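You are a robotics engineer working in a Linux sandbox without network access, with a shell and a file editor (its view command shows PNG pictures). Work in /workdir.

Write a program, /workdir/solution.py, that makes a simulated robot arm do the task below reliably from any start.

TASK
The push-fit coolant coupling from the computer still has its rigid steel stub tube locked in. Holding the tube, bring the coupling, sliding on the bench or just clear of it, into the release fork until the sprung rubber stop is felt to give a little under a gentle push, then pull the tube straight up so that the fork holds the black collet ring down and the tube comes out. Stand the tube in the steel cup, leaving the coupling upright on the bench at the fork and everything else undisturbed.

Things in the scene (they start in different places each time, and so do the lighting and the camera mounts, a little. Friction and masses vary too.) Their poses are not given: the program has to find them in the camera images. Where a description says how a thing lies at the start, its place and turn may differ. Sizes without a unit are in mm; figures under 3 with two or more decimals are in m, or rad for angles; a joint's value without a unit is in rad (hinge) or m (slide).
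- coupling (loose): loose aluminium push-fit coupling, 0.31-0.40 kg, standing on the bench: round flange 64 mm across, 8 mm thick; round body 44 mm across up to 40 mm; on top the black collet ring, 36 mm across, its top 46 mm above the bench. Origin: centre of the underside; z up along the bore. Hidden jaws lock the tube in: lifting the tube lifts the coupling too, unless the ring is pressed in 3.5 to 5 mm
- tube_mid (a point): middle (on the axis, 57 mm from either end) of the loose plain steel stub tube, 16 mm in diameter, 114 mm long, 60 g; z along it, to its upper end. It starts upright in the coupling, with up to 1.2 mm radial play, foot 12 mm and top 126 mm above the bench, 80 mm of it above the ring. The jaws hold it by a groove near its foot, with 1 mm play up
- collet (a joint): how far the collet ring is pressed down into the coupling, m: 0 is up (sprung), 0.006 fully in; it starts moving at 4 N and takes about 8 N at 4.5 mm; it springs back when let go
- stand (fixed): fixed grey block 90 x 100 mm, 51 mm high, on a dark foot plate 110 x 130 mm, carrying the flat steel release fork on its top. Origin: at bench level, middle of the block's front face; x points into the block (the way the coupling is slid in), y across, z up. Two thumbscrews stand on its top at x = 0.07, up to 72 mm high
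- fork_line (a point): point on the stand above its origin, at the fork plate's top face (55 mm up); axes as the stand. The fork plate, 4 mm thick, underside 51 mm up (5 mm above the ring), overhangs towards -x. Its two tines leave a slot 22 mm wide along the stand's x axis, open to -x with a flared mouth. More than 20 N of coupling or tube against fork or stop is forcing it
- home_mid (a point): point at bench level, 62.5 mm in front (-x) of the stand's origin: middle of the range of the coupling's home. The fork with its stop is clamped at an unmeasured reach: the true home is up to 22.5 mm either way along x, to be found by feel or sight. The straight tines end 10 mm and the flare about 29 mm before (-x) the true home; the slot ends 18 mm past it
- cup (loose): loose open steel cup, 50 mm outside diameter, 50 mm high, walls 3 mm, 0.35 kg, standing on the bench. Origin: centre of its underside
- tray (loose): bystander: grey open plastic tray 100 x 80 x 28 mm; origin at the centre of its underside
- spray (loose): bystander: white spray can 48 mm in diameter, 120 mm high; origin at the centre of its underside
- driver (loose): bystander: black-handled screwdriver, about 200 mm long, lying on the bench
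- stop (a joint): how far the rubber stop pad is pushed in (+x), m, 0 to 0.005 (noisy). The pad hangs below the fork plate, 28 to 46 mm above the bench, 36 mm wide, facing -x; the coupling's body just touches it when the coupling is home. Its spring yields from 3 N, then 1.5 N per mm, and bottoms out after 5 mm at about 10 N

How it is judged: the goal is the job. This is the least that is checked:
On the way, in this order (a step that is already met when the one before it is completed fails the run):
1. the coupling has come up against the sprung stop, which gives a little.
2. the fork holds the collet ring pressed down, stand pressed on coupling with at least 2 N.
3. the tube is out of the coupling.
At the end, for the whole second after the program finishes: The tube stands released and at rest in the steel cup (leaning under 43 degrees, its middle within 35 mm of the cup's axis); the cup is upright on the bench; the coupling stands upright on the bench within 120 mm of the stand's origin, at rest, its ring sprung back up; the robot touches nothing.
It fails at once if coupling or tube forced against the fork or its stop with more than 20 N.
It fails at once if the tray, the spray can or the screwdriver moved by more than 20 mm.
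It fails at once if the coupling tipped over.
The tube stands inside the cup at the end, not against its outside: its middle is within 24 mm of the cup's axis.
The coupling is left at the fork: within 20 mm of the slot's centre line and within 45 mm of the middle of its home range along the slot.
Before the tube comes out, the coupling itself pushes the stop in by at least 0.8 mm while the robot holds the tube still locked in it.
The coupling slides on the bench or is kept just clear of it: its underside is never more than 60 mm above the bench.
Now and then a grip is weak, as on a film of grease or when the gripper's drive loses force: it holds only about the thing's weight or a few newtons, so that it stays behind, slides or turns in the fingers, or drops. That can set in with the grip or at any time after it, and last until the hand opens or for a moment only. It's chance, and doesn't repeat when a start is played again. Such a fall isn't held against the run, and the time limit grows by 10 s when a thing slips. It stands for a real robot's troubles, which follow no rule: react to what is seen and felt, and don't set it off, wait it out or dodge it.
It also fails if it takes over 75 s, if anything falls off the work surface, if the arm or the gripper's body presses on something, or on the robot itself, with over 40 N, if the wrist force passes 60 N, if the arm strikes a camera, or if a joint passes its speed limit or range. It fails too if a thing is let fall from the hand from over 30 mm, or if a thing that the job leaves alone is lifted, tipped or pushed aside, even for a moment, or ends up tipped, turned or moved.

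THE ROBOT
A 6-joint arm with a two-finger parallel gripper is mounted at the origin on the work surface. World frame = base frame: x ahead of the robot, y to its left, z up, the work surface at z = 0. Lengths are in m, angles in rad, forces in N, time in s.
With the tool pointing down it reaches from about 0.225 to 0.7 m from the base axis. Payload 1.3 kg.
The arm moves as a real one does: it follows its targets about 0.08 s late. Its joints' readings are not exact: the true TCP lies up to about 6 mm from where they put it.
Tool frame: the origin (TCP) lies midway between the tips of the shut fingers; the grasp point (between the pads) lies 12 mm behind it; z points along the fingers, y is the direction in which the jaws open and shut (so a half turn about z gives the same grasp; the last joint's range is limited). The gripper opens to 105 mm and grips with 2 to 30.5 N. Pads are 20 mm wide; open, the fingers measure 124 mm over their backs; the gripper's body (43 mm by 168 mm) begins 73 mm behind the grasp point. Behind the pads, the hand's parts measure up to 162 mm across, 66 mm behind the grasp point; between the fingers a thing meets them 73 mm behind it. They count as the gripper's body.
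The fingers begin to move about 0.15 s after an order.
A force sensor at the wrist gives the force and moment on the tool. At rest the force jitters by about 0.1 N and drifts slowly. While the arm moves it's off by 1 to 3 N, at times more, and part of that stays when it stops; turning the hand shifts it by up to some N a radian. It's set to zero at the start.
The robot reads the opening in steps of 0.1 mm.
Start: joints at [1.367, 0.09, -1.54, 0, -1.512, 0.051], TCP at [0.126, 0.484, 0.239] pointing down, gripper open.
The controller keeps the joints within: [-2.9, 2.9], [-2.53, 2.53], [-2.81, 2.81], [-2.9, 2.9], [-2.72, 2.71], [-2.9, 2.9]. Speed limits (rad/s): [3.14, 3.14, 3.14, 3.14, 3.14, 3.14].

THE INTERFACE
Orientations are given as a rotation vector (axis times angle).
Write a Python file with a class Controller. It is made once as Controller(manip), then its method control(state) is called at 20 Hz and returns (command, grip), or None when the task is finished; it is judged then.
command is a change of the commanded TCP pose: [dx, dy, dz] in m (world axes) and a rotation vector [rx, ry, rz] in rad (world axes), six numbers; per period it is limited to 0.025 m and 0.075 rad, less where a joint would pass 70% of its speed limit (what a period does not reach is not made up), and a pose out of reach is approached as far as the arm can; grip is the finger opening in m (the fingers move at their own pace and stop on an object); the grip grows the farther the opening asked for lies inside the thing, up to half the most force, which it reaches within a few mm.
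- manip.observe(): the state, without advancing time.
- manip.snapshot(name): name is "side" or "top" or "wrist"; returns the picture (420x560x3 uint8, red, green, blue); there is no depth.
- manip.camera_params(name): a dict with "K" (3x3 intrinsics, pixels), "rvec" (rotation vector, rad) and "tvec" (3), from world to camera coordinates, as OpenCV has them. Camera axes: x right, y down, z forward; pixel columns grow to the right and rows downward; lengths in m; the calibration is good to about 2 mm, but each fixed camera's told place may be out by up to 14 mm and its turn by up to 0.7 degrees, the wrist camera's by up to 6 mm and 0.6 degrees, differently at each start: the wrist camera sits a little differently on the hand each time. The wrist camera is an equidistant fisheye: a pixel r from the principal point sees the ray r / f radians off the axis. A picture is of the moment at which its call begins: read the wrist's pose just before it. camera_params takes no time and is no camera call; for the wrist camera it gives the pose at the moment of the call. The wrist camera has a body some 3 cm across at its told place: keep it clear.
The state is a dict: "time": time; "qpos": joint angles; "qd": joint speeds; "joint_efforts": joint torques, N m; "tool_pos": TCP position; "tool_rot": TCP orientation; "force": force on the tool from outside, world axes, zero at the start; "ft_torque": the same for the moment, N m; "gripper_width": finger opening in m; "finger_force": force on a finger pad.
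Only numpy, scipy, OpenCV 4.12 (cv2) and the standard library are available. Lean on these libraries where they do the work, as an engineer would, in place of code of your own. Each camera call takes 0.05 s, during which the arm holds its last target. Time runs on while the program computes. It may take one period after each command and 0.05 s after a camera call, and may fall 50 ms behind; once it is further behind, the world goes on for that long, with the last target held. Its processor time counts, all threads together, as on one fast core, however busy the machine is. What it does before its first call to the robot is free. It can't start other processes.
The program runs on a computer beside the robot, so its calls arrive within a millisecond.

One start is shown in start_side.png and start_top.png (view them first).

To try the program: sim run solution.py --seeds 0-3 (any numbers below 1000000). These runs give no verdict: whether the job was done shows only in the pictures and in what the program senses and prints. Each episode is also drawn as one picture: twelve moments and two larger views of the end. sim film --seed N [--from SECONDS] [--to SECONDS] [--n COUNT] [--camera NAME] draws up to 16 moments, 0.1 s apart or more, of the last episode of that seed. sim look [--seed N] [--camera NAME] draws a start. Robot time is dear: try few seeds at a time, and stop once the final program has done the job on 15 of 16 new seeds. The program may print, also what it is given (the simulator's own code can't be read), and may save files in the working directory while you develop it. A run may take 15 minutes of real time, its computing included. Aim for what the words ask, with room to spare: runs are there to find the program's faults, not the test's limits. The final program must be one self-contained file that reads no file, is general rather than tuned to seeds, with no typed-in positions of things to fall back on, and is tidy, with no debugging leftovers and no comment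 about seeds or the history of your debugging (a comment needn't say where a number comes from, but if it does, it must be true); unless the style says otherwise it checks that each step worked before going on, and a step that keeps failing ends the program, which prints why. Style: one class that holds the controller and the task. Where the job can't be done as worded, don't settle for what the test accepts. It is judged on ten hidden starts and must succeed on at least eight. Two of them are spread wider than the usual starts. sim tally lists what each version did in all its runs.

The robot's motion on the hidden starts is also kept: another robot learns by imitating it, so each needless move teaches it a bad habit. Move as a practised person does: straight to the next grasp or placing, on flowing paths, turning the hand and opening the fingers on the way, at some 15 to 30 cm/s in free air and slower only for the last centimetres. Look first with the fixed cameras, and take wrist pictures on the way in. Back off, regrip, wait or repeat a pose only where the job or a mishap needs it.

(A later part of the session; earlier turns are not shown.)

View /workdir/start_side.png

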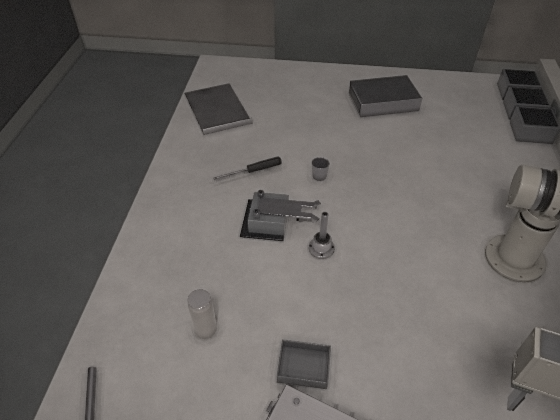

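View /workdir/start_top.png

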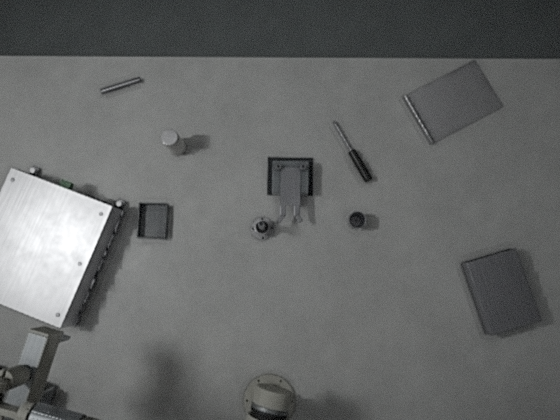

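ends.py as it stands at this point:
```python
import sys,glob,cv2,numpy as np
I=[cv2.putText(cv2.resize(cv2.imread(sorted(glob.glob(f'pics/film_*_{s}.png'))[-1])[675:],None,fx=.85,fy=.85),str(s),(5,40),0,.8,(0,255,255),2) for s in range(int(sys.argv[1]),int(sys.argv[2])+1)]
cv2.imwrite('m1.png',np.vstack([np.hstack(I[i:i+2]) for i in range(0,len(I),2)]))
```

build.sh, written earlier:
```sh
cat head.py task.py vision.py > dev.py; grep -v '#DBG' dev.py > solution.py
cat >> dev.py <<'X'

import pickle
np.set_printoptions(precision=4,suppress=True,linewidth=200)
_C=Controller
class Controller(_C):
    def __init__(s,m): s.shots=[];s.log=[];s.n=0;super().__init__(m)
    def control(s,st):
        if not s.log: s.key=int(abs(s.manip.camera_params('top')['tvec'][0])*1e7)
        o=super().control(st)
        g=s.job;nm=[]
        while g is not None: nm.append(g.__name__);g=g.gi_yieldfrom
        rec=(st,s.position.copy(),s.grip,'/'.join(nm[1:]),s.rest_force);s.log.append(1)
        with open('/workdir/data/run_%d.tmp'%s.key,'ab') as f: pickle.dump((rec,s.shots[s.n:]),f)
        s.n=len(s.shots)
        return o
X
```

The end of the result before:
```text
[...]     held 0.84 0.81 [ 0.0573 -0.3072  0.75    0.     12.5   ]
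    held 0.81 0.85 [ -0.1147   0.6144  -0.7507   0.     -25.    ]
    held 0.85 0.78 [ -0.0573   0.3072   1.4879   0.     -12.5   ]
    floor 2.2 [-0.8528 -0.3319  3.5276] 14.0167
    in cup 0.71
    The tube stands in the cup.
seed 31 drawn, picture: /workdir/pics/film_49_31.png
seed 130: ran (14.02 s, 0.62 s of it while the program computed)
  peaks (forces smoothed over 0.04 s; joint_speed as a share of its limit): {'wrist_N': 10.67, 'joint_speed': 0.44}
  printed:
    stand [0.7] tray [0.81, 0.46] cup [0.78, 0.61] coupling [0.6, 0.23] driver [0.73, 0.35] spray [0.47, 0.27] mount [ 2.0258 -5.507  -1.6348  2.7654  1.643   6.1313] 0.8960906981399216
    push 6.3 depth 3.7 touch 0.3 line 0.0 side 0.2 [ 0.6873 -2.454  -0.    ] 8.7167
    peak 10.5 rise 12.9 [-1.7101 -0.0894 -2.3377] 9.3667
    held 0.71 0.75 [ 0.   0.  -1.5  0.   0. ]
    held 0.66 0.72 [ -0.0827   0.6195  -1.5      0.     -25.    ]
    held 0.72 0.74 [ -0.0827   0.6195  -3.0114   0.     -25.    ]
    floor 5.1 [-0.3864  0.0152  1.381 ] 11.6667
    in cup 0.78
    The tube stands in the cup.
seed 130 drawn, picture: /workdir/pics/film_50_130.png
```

```bash
cd /workdir; sh build.sh; awk 'length>120' solution.py; grep -n "rest_force\|DBG\|shots\|seed\|open(" solution.py; md5sum solution.py; for r in 2000-2003 2004-2007; do sim run solution.py --seeds $r | grep -v "drawn\|printed"; done; python3 ends.py 2000 2007
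```

View /workdir/m1.png

```text
0245d70355645c482256d9c3e53139ba  solution.py
seed 2000: ran (14.02 s, 0.57 s of it while the program computed)
  peaks (forces smoothed over 0.04 s; joint_speed as a share of its limit): {'wrist_N': 10.73, 'joint_speed': 0.37}
    The tube stands in the cup.
seed 2001: ran (15.57 s, 0.62 s of it while the program computed)
  peaks (forces smoothed over 0.04 s; joint_speed as a share of its limit): {'wrist_N': 10.83, 'joint_speed': 0.32}
    The tube stands in the cup.
seed 2002: ran (14.37 s, 0.57 s of it while the program computed)
  peaks (forces smoothed over 0.04 s; joint_speed as a share of its limit): {'wrist_N': 10.62, 'joint_speed': 0.31}
    The tube stands in the cup.
seed 2003: ran (13.45 s, 0.55 s of it while the program computed)
  peaks (forces smoothed over 0.04 s; joint_speed as a share of its limit): {'wrist_N': 10.83, 'joint_speed': 0.37}
    The tube stands in the cup.
4 run
seed 2004: ran (18.84 s, 0.69 s of it while the program computed)
  peaks (forces smoothed over 0.04 s; joint_speed as a share of its limit): {'wrist_N': 11.43, 'joint_speed': 0.31}
    Mishap: the fingers slid on the tube.
    Mishap: the tube stayed in the coupling.
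    The tube stands in the cup.
seed 2005: ran (14.33 s, 0.63 s of it while the program computed)
  peaks (forces smoothed over 0.04 s; joint_speed as a share of its limit): {'wrist_N': 11.8, 'joint_speed': 0.33}
    The tube stands in the cup.
seed 2006: ran (15.62 s, 0.62 s of it while the program computed)
  peaks (forces smoothed over 0.04 s; joint_speed as a share of its limit): {'wrist_N': 11.5, 'joint_speed': 0.29}
    The tube stands in the cup.
seed 2007: ran (13.97 s, 0.57 s of it while the program computed)
  peaks (forces smoothed over 0.04 s; joint_speed as a share of its limit): {'wrist_N': 11.21, 'joint_speed': 0.33}
    The tube stands in the cup.
4 run
```

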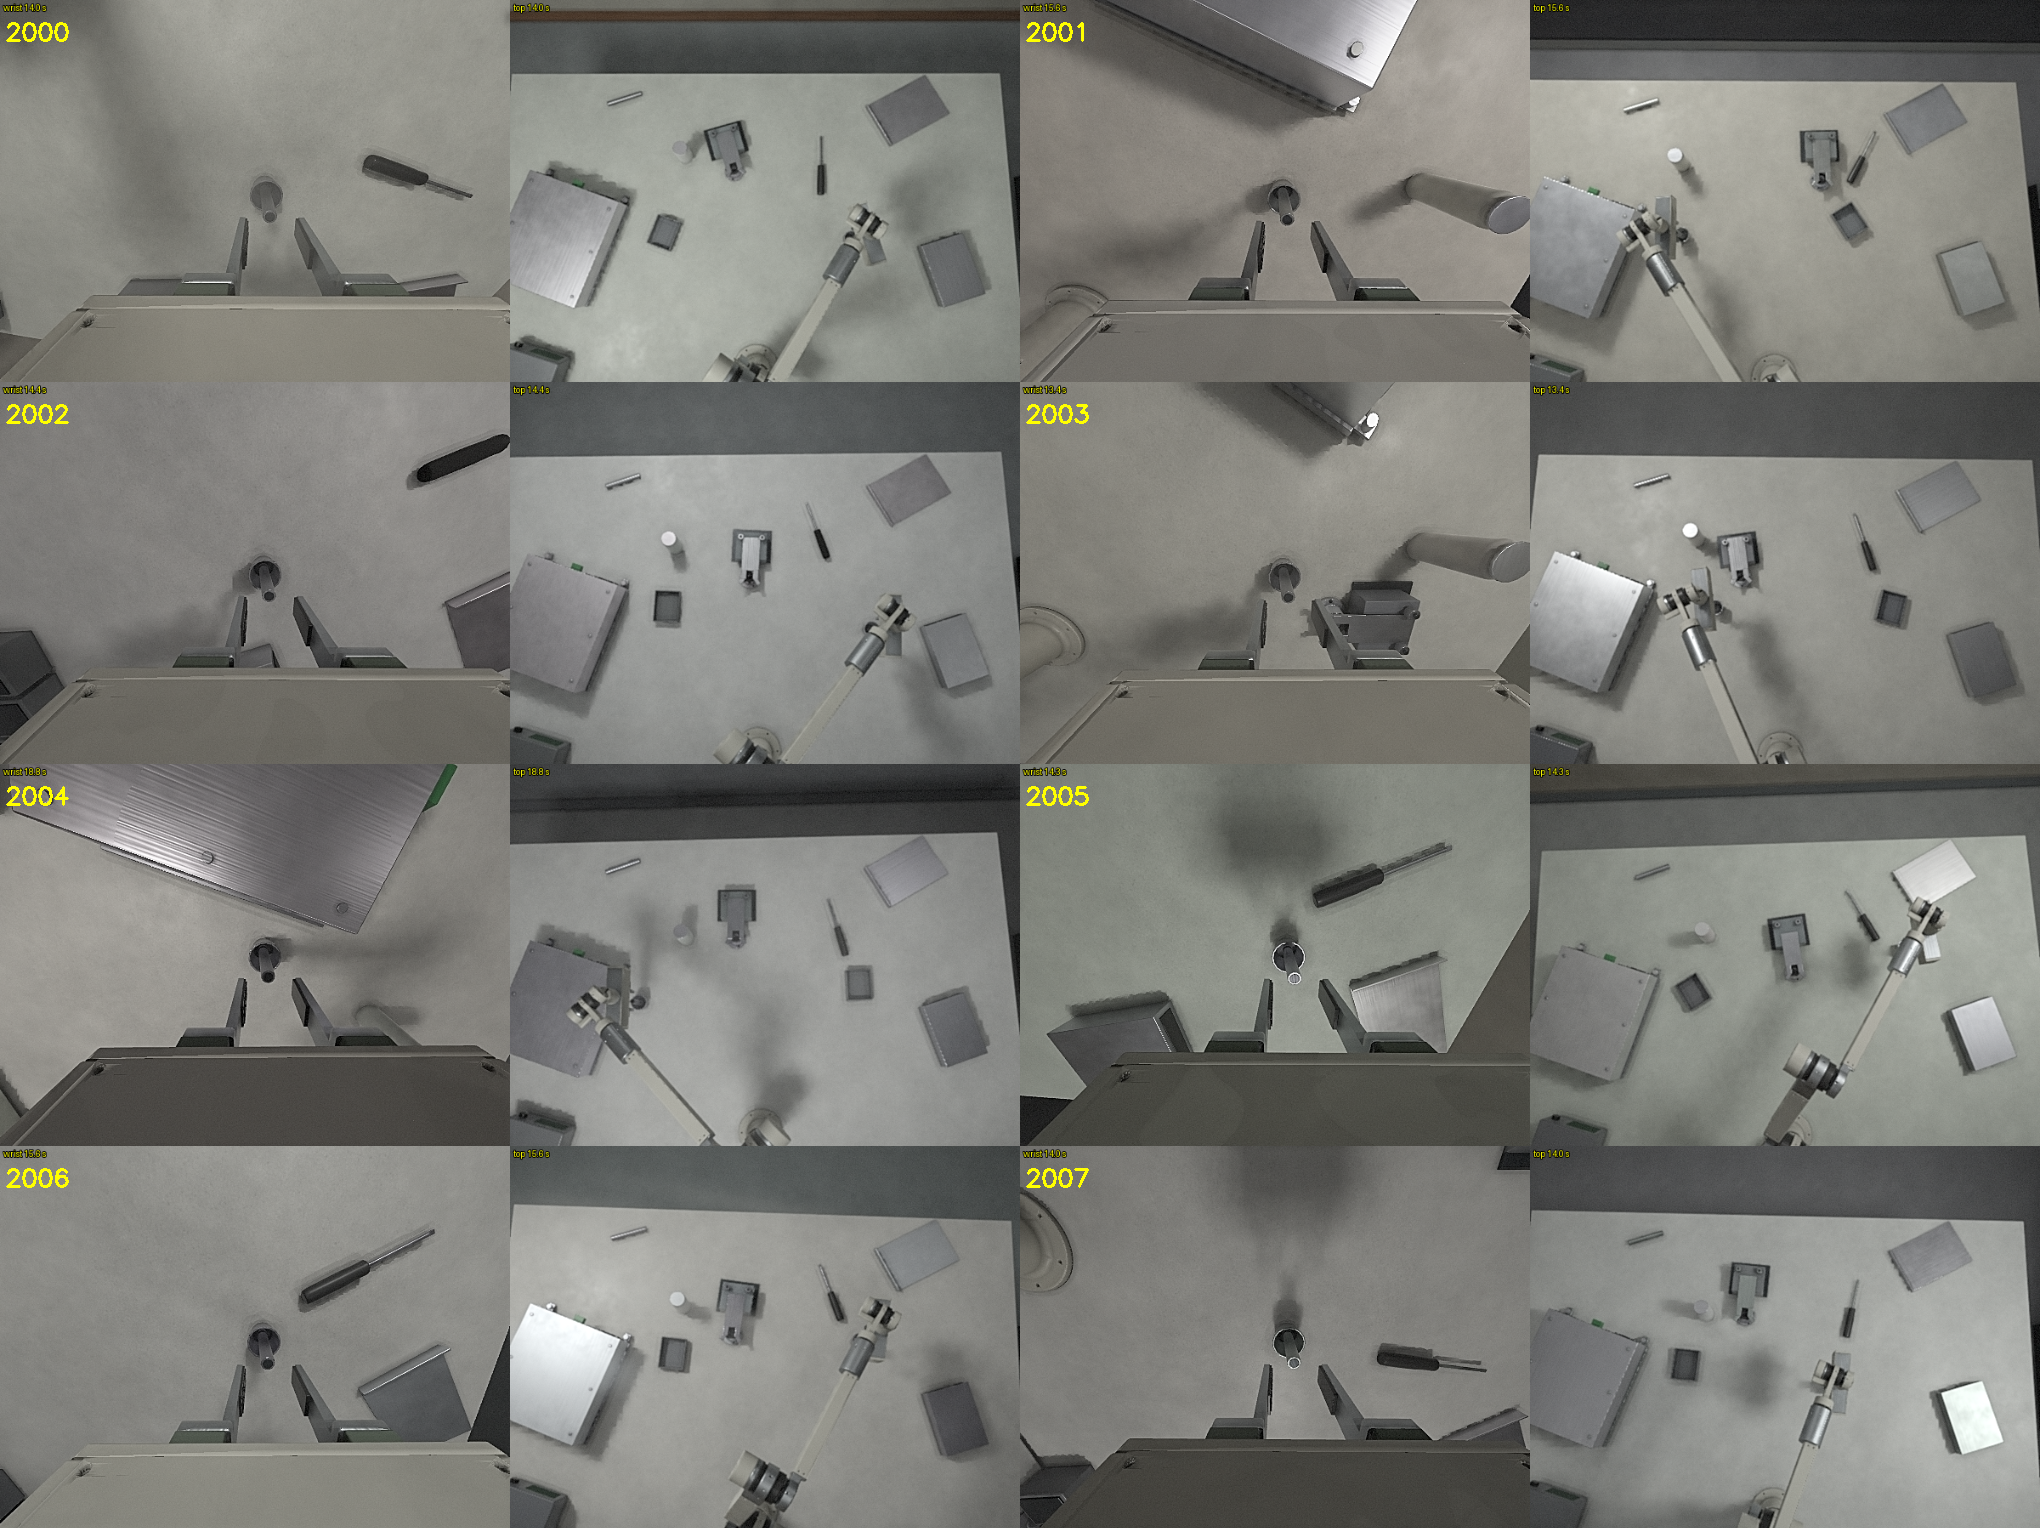

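```bash
cd /workdir; f=$(sim film --seed 2004 --from 7.4 --to 14 --n 16 --camera wrist | grep -o '/workdir.*png'); cp $f m2.png; for r in 2008-2011 2012-2015; do sim run solution.py --seeds $r | grep -v "drawn\|printed"; done; python3 ends.py 2008 2015; sim tally | tail -3; md5sum solution.py
```

View /workdir/m1.png

View /workdir/m2.png

```text
seed 2008: ran (14.57 s, 0.57 s of it while the program computed)
  peaks (forces smoothed over 0.04 s; joint_speed as a share of its limit): {'wrist_N': 10.6, 'joint_speed': 0.28}
    Mishap: the coupling has shifted in the fingers.
    The tube stands in the cup.
seed 2009: ran (13.75 s, 0.6 s of it while the program computed)
  peaks (forces smoothed over 0.04 s; joint_speed as a share of its limit): {'wrist_N': 12.02, 'joint_speed': 0.27}
    The tube stands in the cup.
seed 2010: ran (14.21 s, 0.71 s of it while the program computed)
  peaks (forces smoothed over 0.04 s; joint_speed as a share of its limit): {'wrist_N': 11.66, 'joint_speed': 0.28}
    The tube stands in the cup.
seed 2011: ran (13.96 s, 0.61 s of it while the program computed)
  peaks (forces smoothed over 0.04 s; joint_speed as a share of its limit): {'wrist_N': 10.75, 'joint_speed': 0.28}
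    The tube stands in the cup.
4 run
seed 2012: ran (13.84 s, 0.74 s of it while the program computed)
  peaks (forces smoothed over 0.04 s; joint_speed as a share of its limit): {'wrist_N': 11.4, 'joint_speed': 0.28}
    The tube stands in the cup.
seed 2013: ran (14.97 s, 0.87 s of it while the program computed)
  peaks (forces smoothed over 0.04 s; joint_speed as a share of its limit): {'wrist_N': 11.73, 'joint_speed': 0.48}
    The tube stands in the cup.
seed 2014: ran (13.42 s, 0.77 s of it while the program computed)
  peaks (forces smoothed over 0.04 s; joint_speed as a share of its limit): {'wrist_N': 11.13, 'joint_speed': 0.4}
    The tube stands in the cup.
seed 2015: ran (13.92 s, 0.78 s of it while the program computed)
  peaks (forces smoothed over 0.04 s; joint_speed as a share of its limit): {'wrist_N': 11.38, 'joint_speed': 0.46}
    The tube stands in the cup.
4 run
version 12, dev.py: 1 runs, on seeds 31; peak wrist force 13 N, highest fall 2 mm, largest shift of a thing to be left alone 0 mm
version 13, dev.py: 2 runs, on seeds 31,130; peak wrist force 11 N, highest fall 2 mm, largest shift of a thing to be left alone 0 mm
version 14, solution.py as it stands: 16 runs, on seeds 2000-2015; peak wrist force 12 N, highest fall 3 mm, largest shift of a thing to be left alone 0 mm
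0245d70355645c482256d9c3e53139ba  solution.py
```

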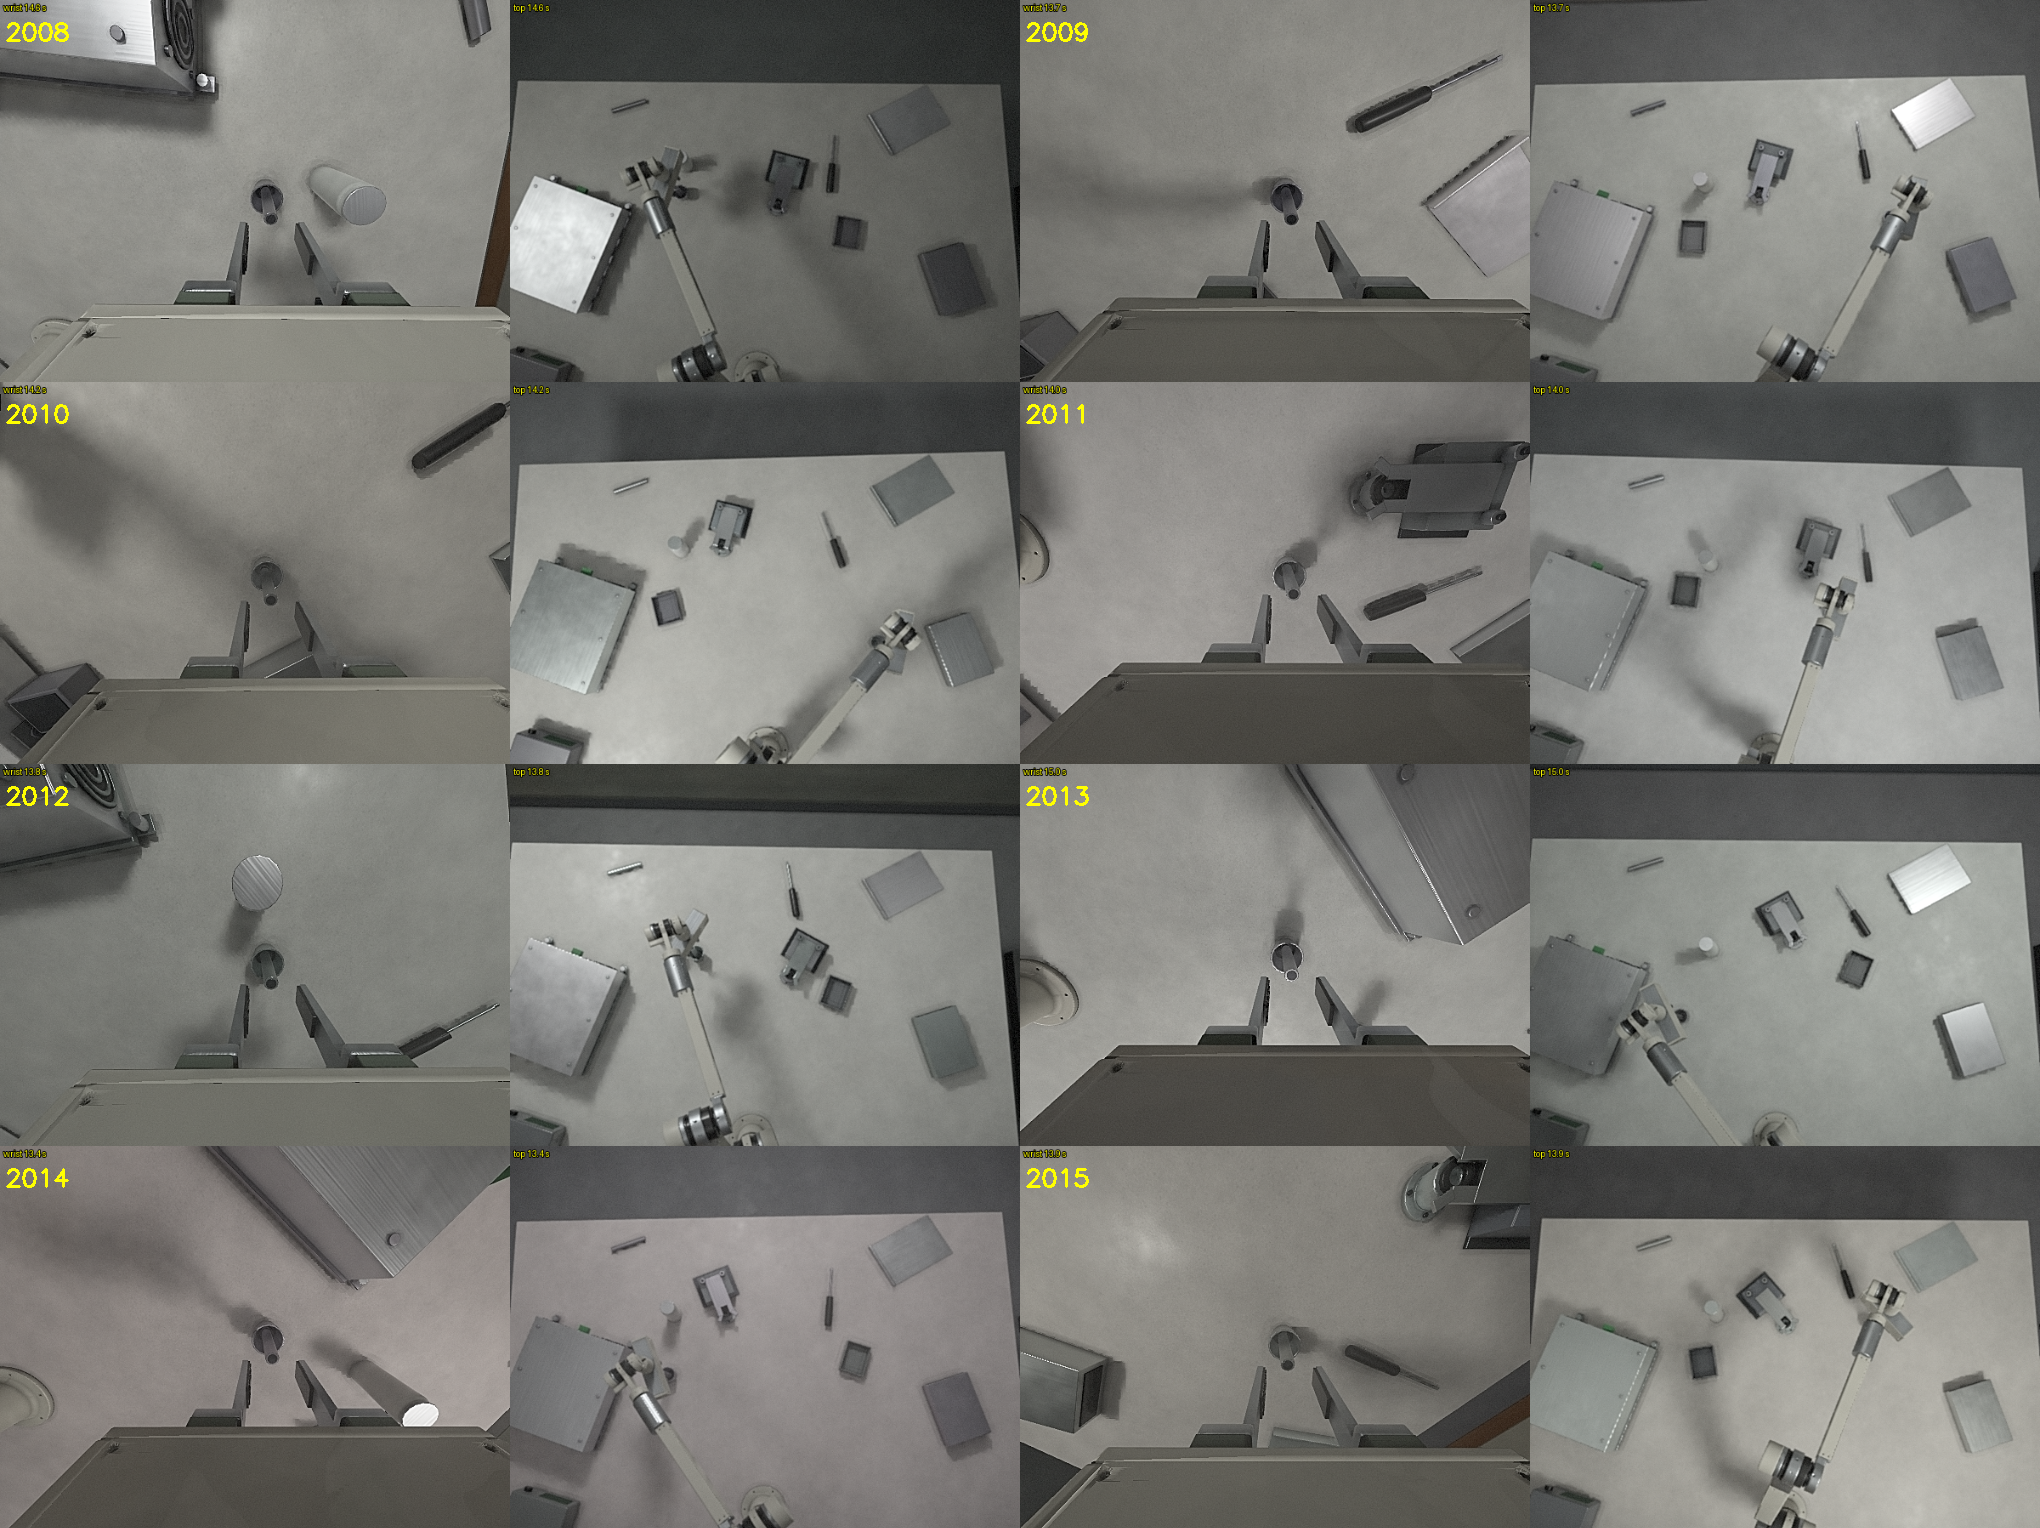

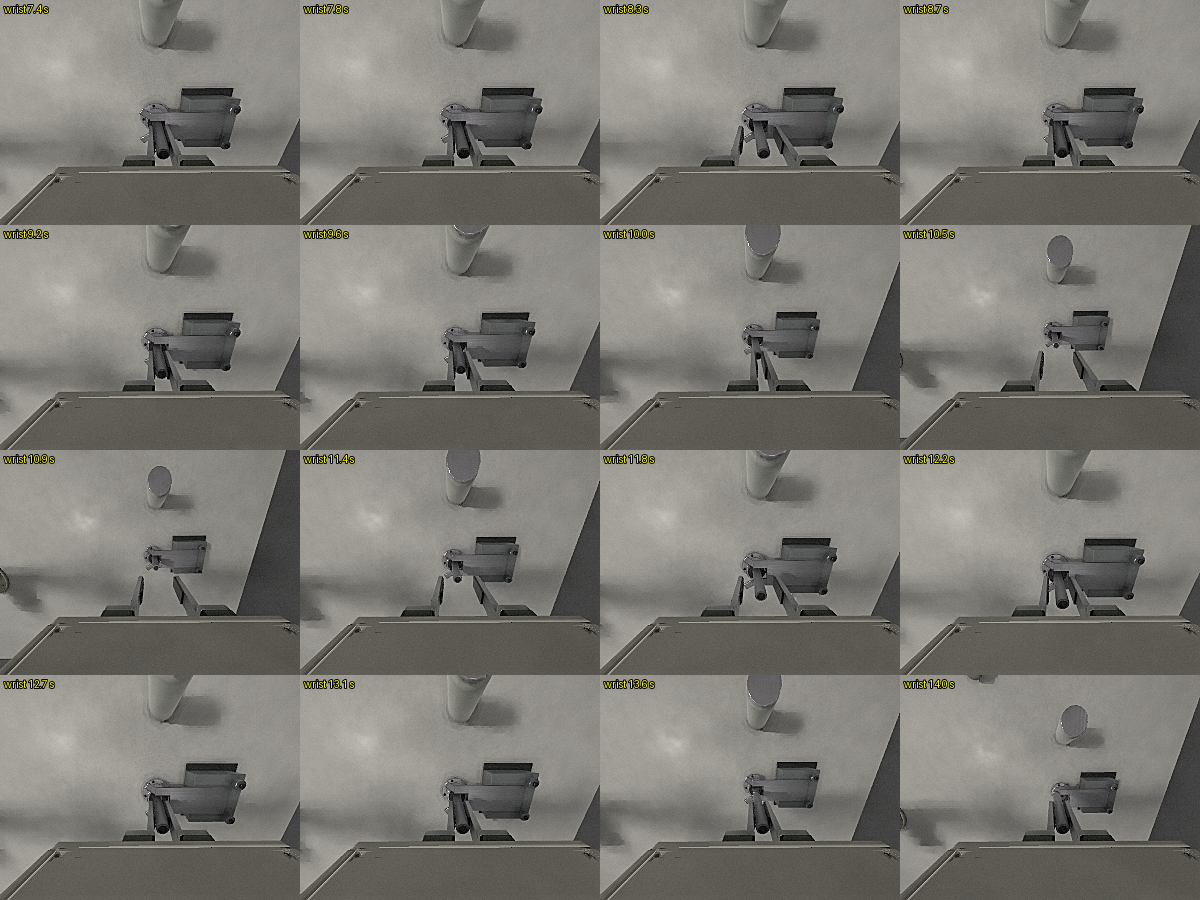

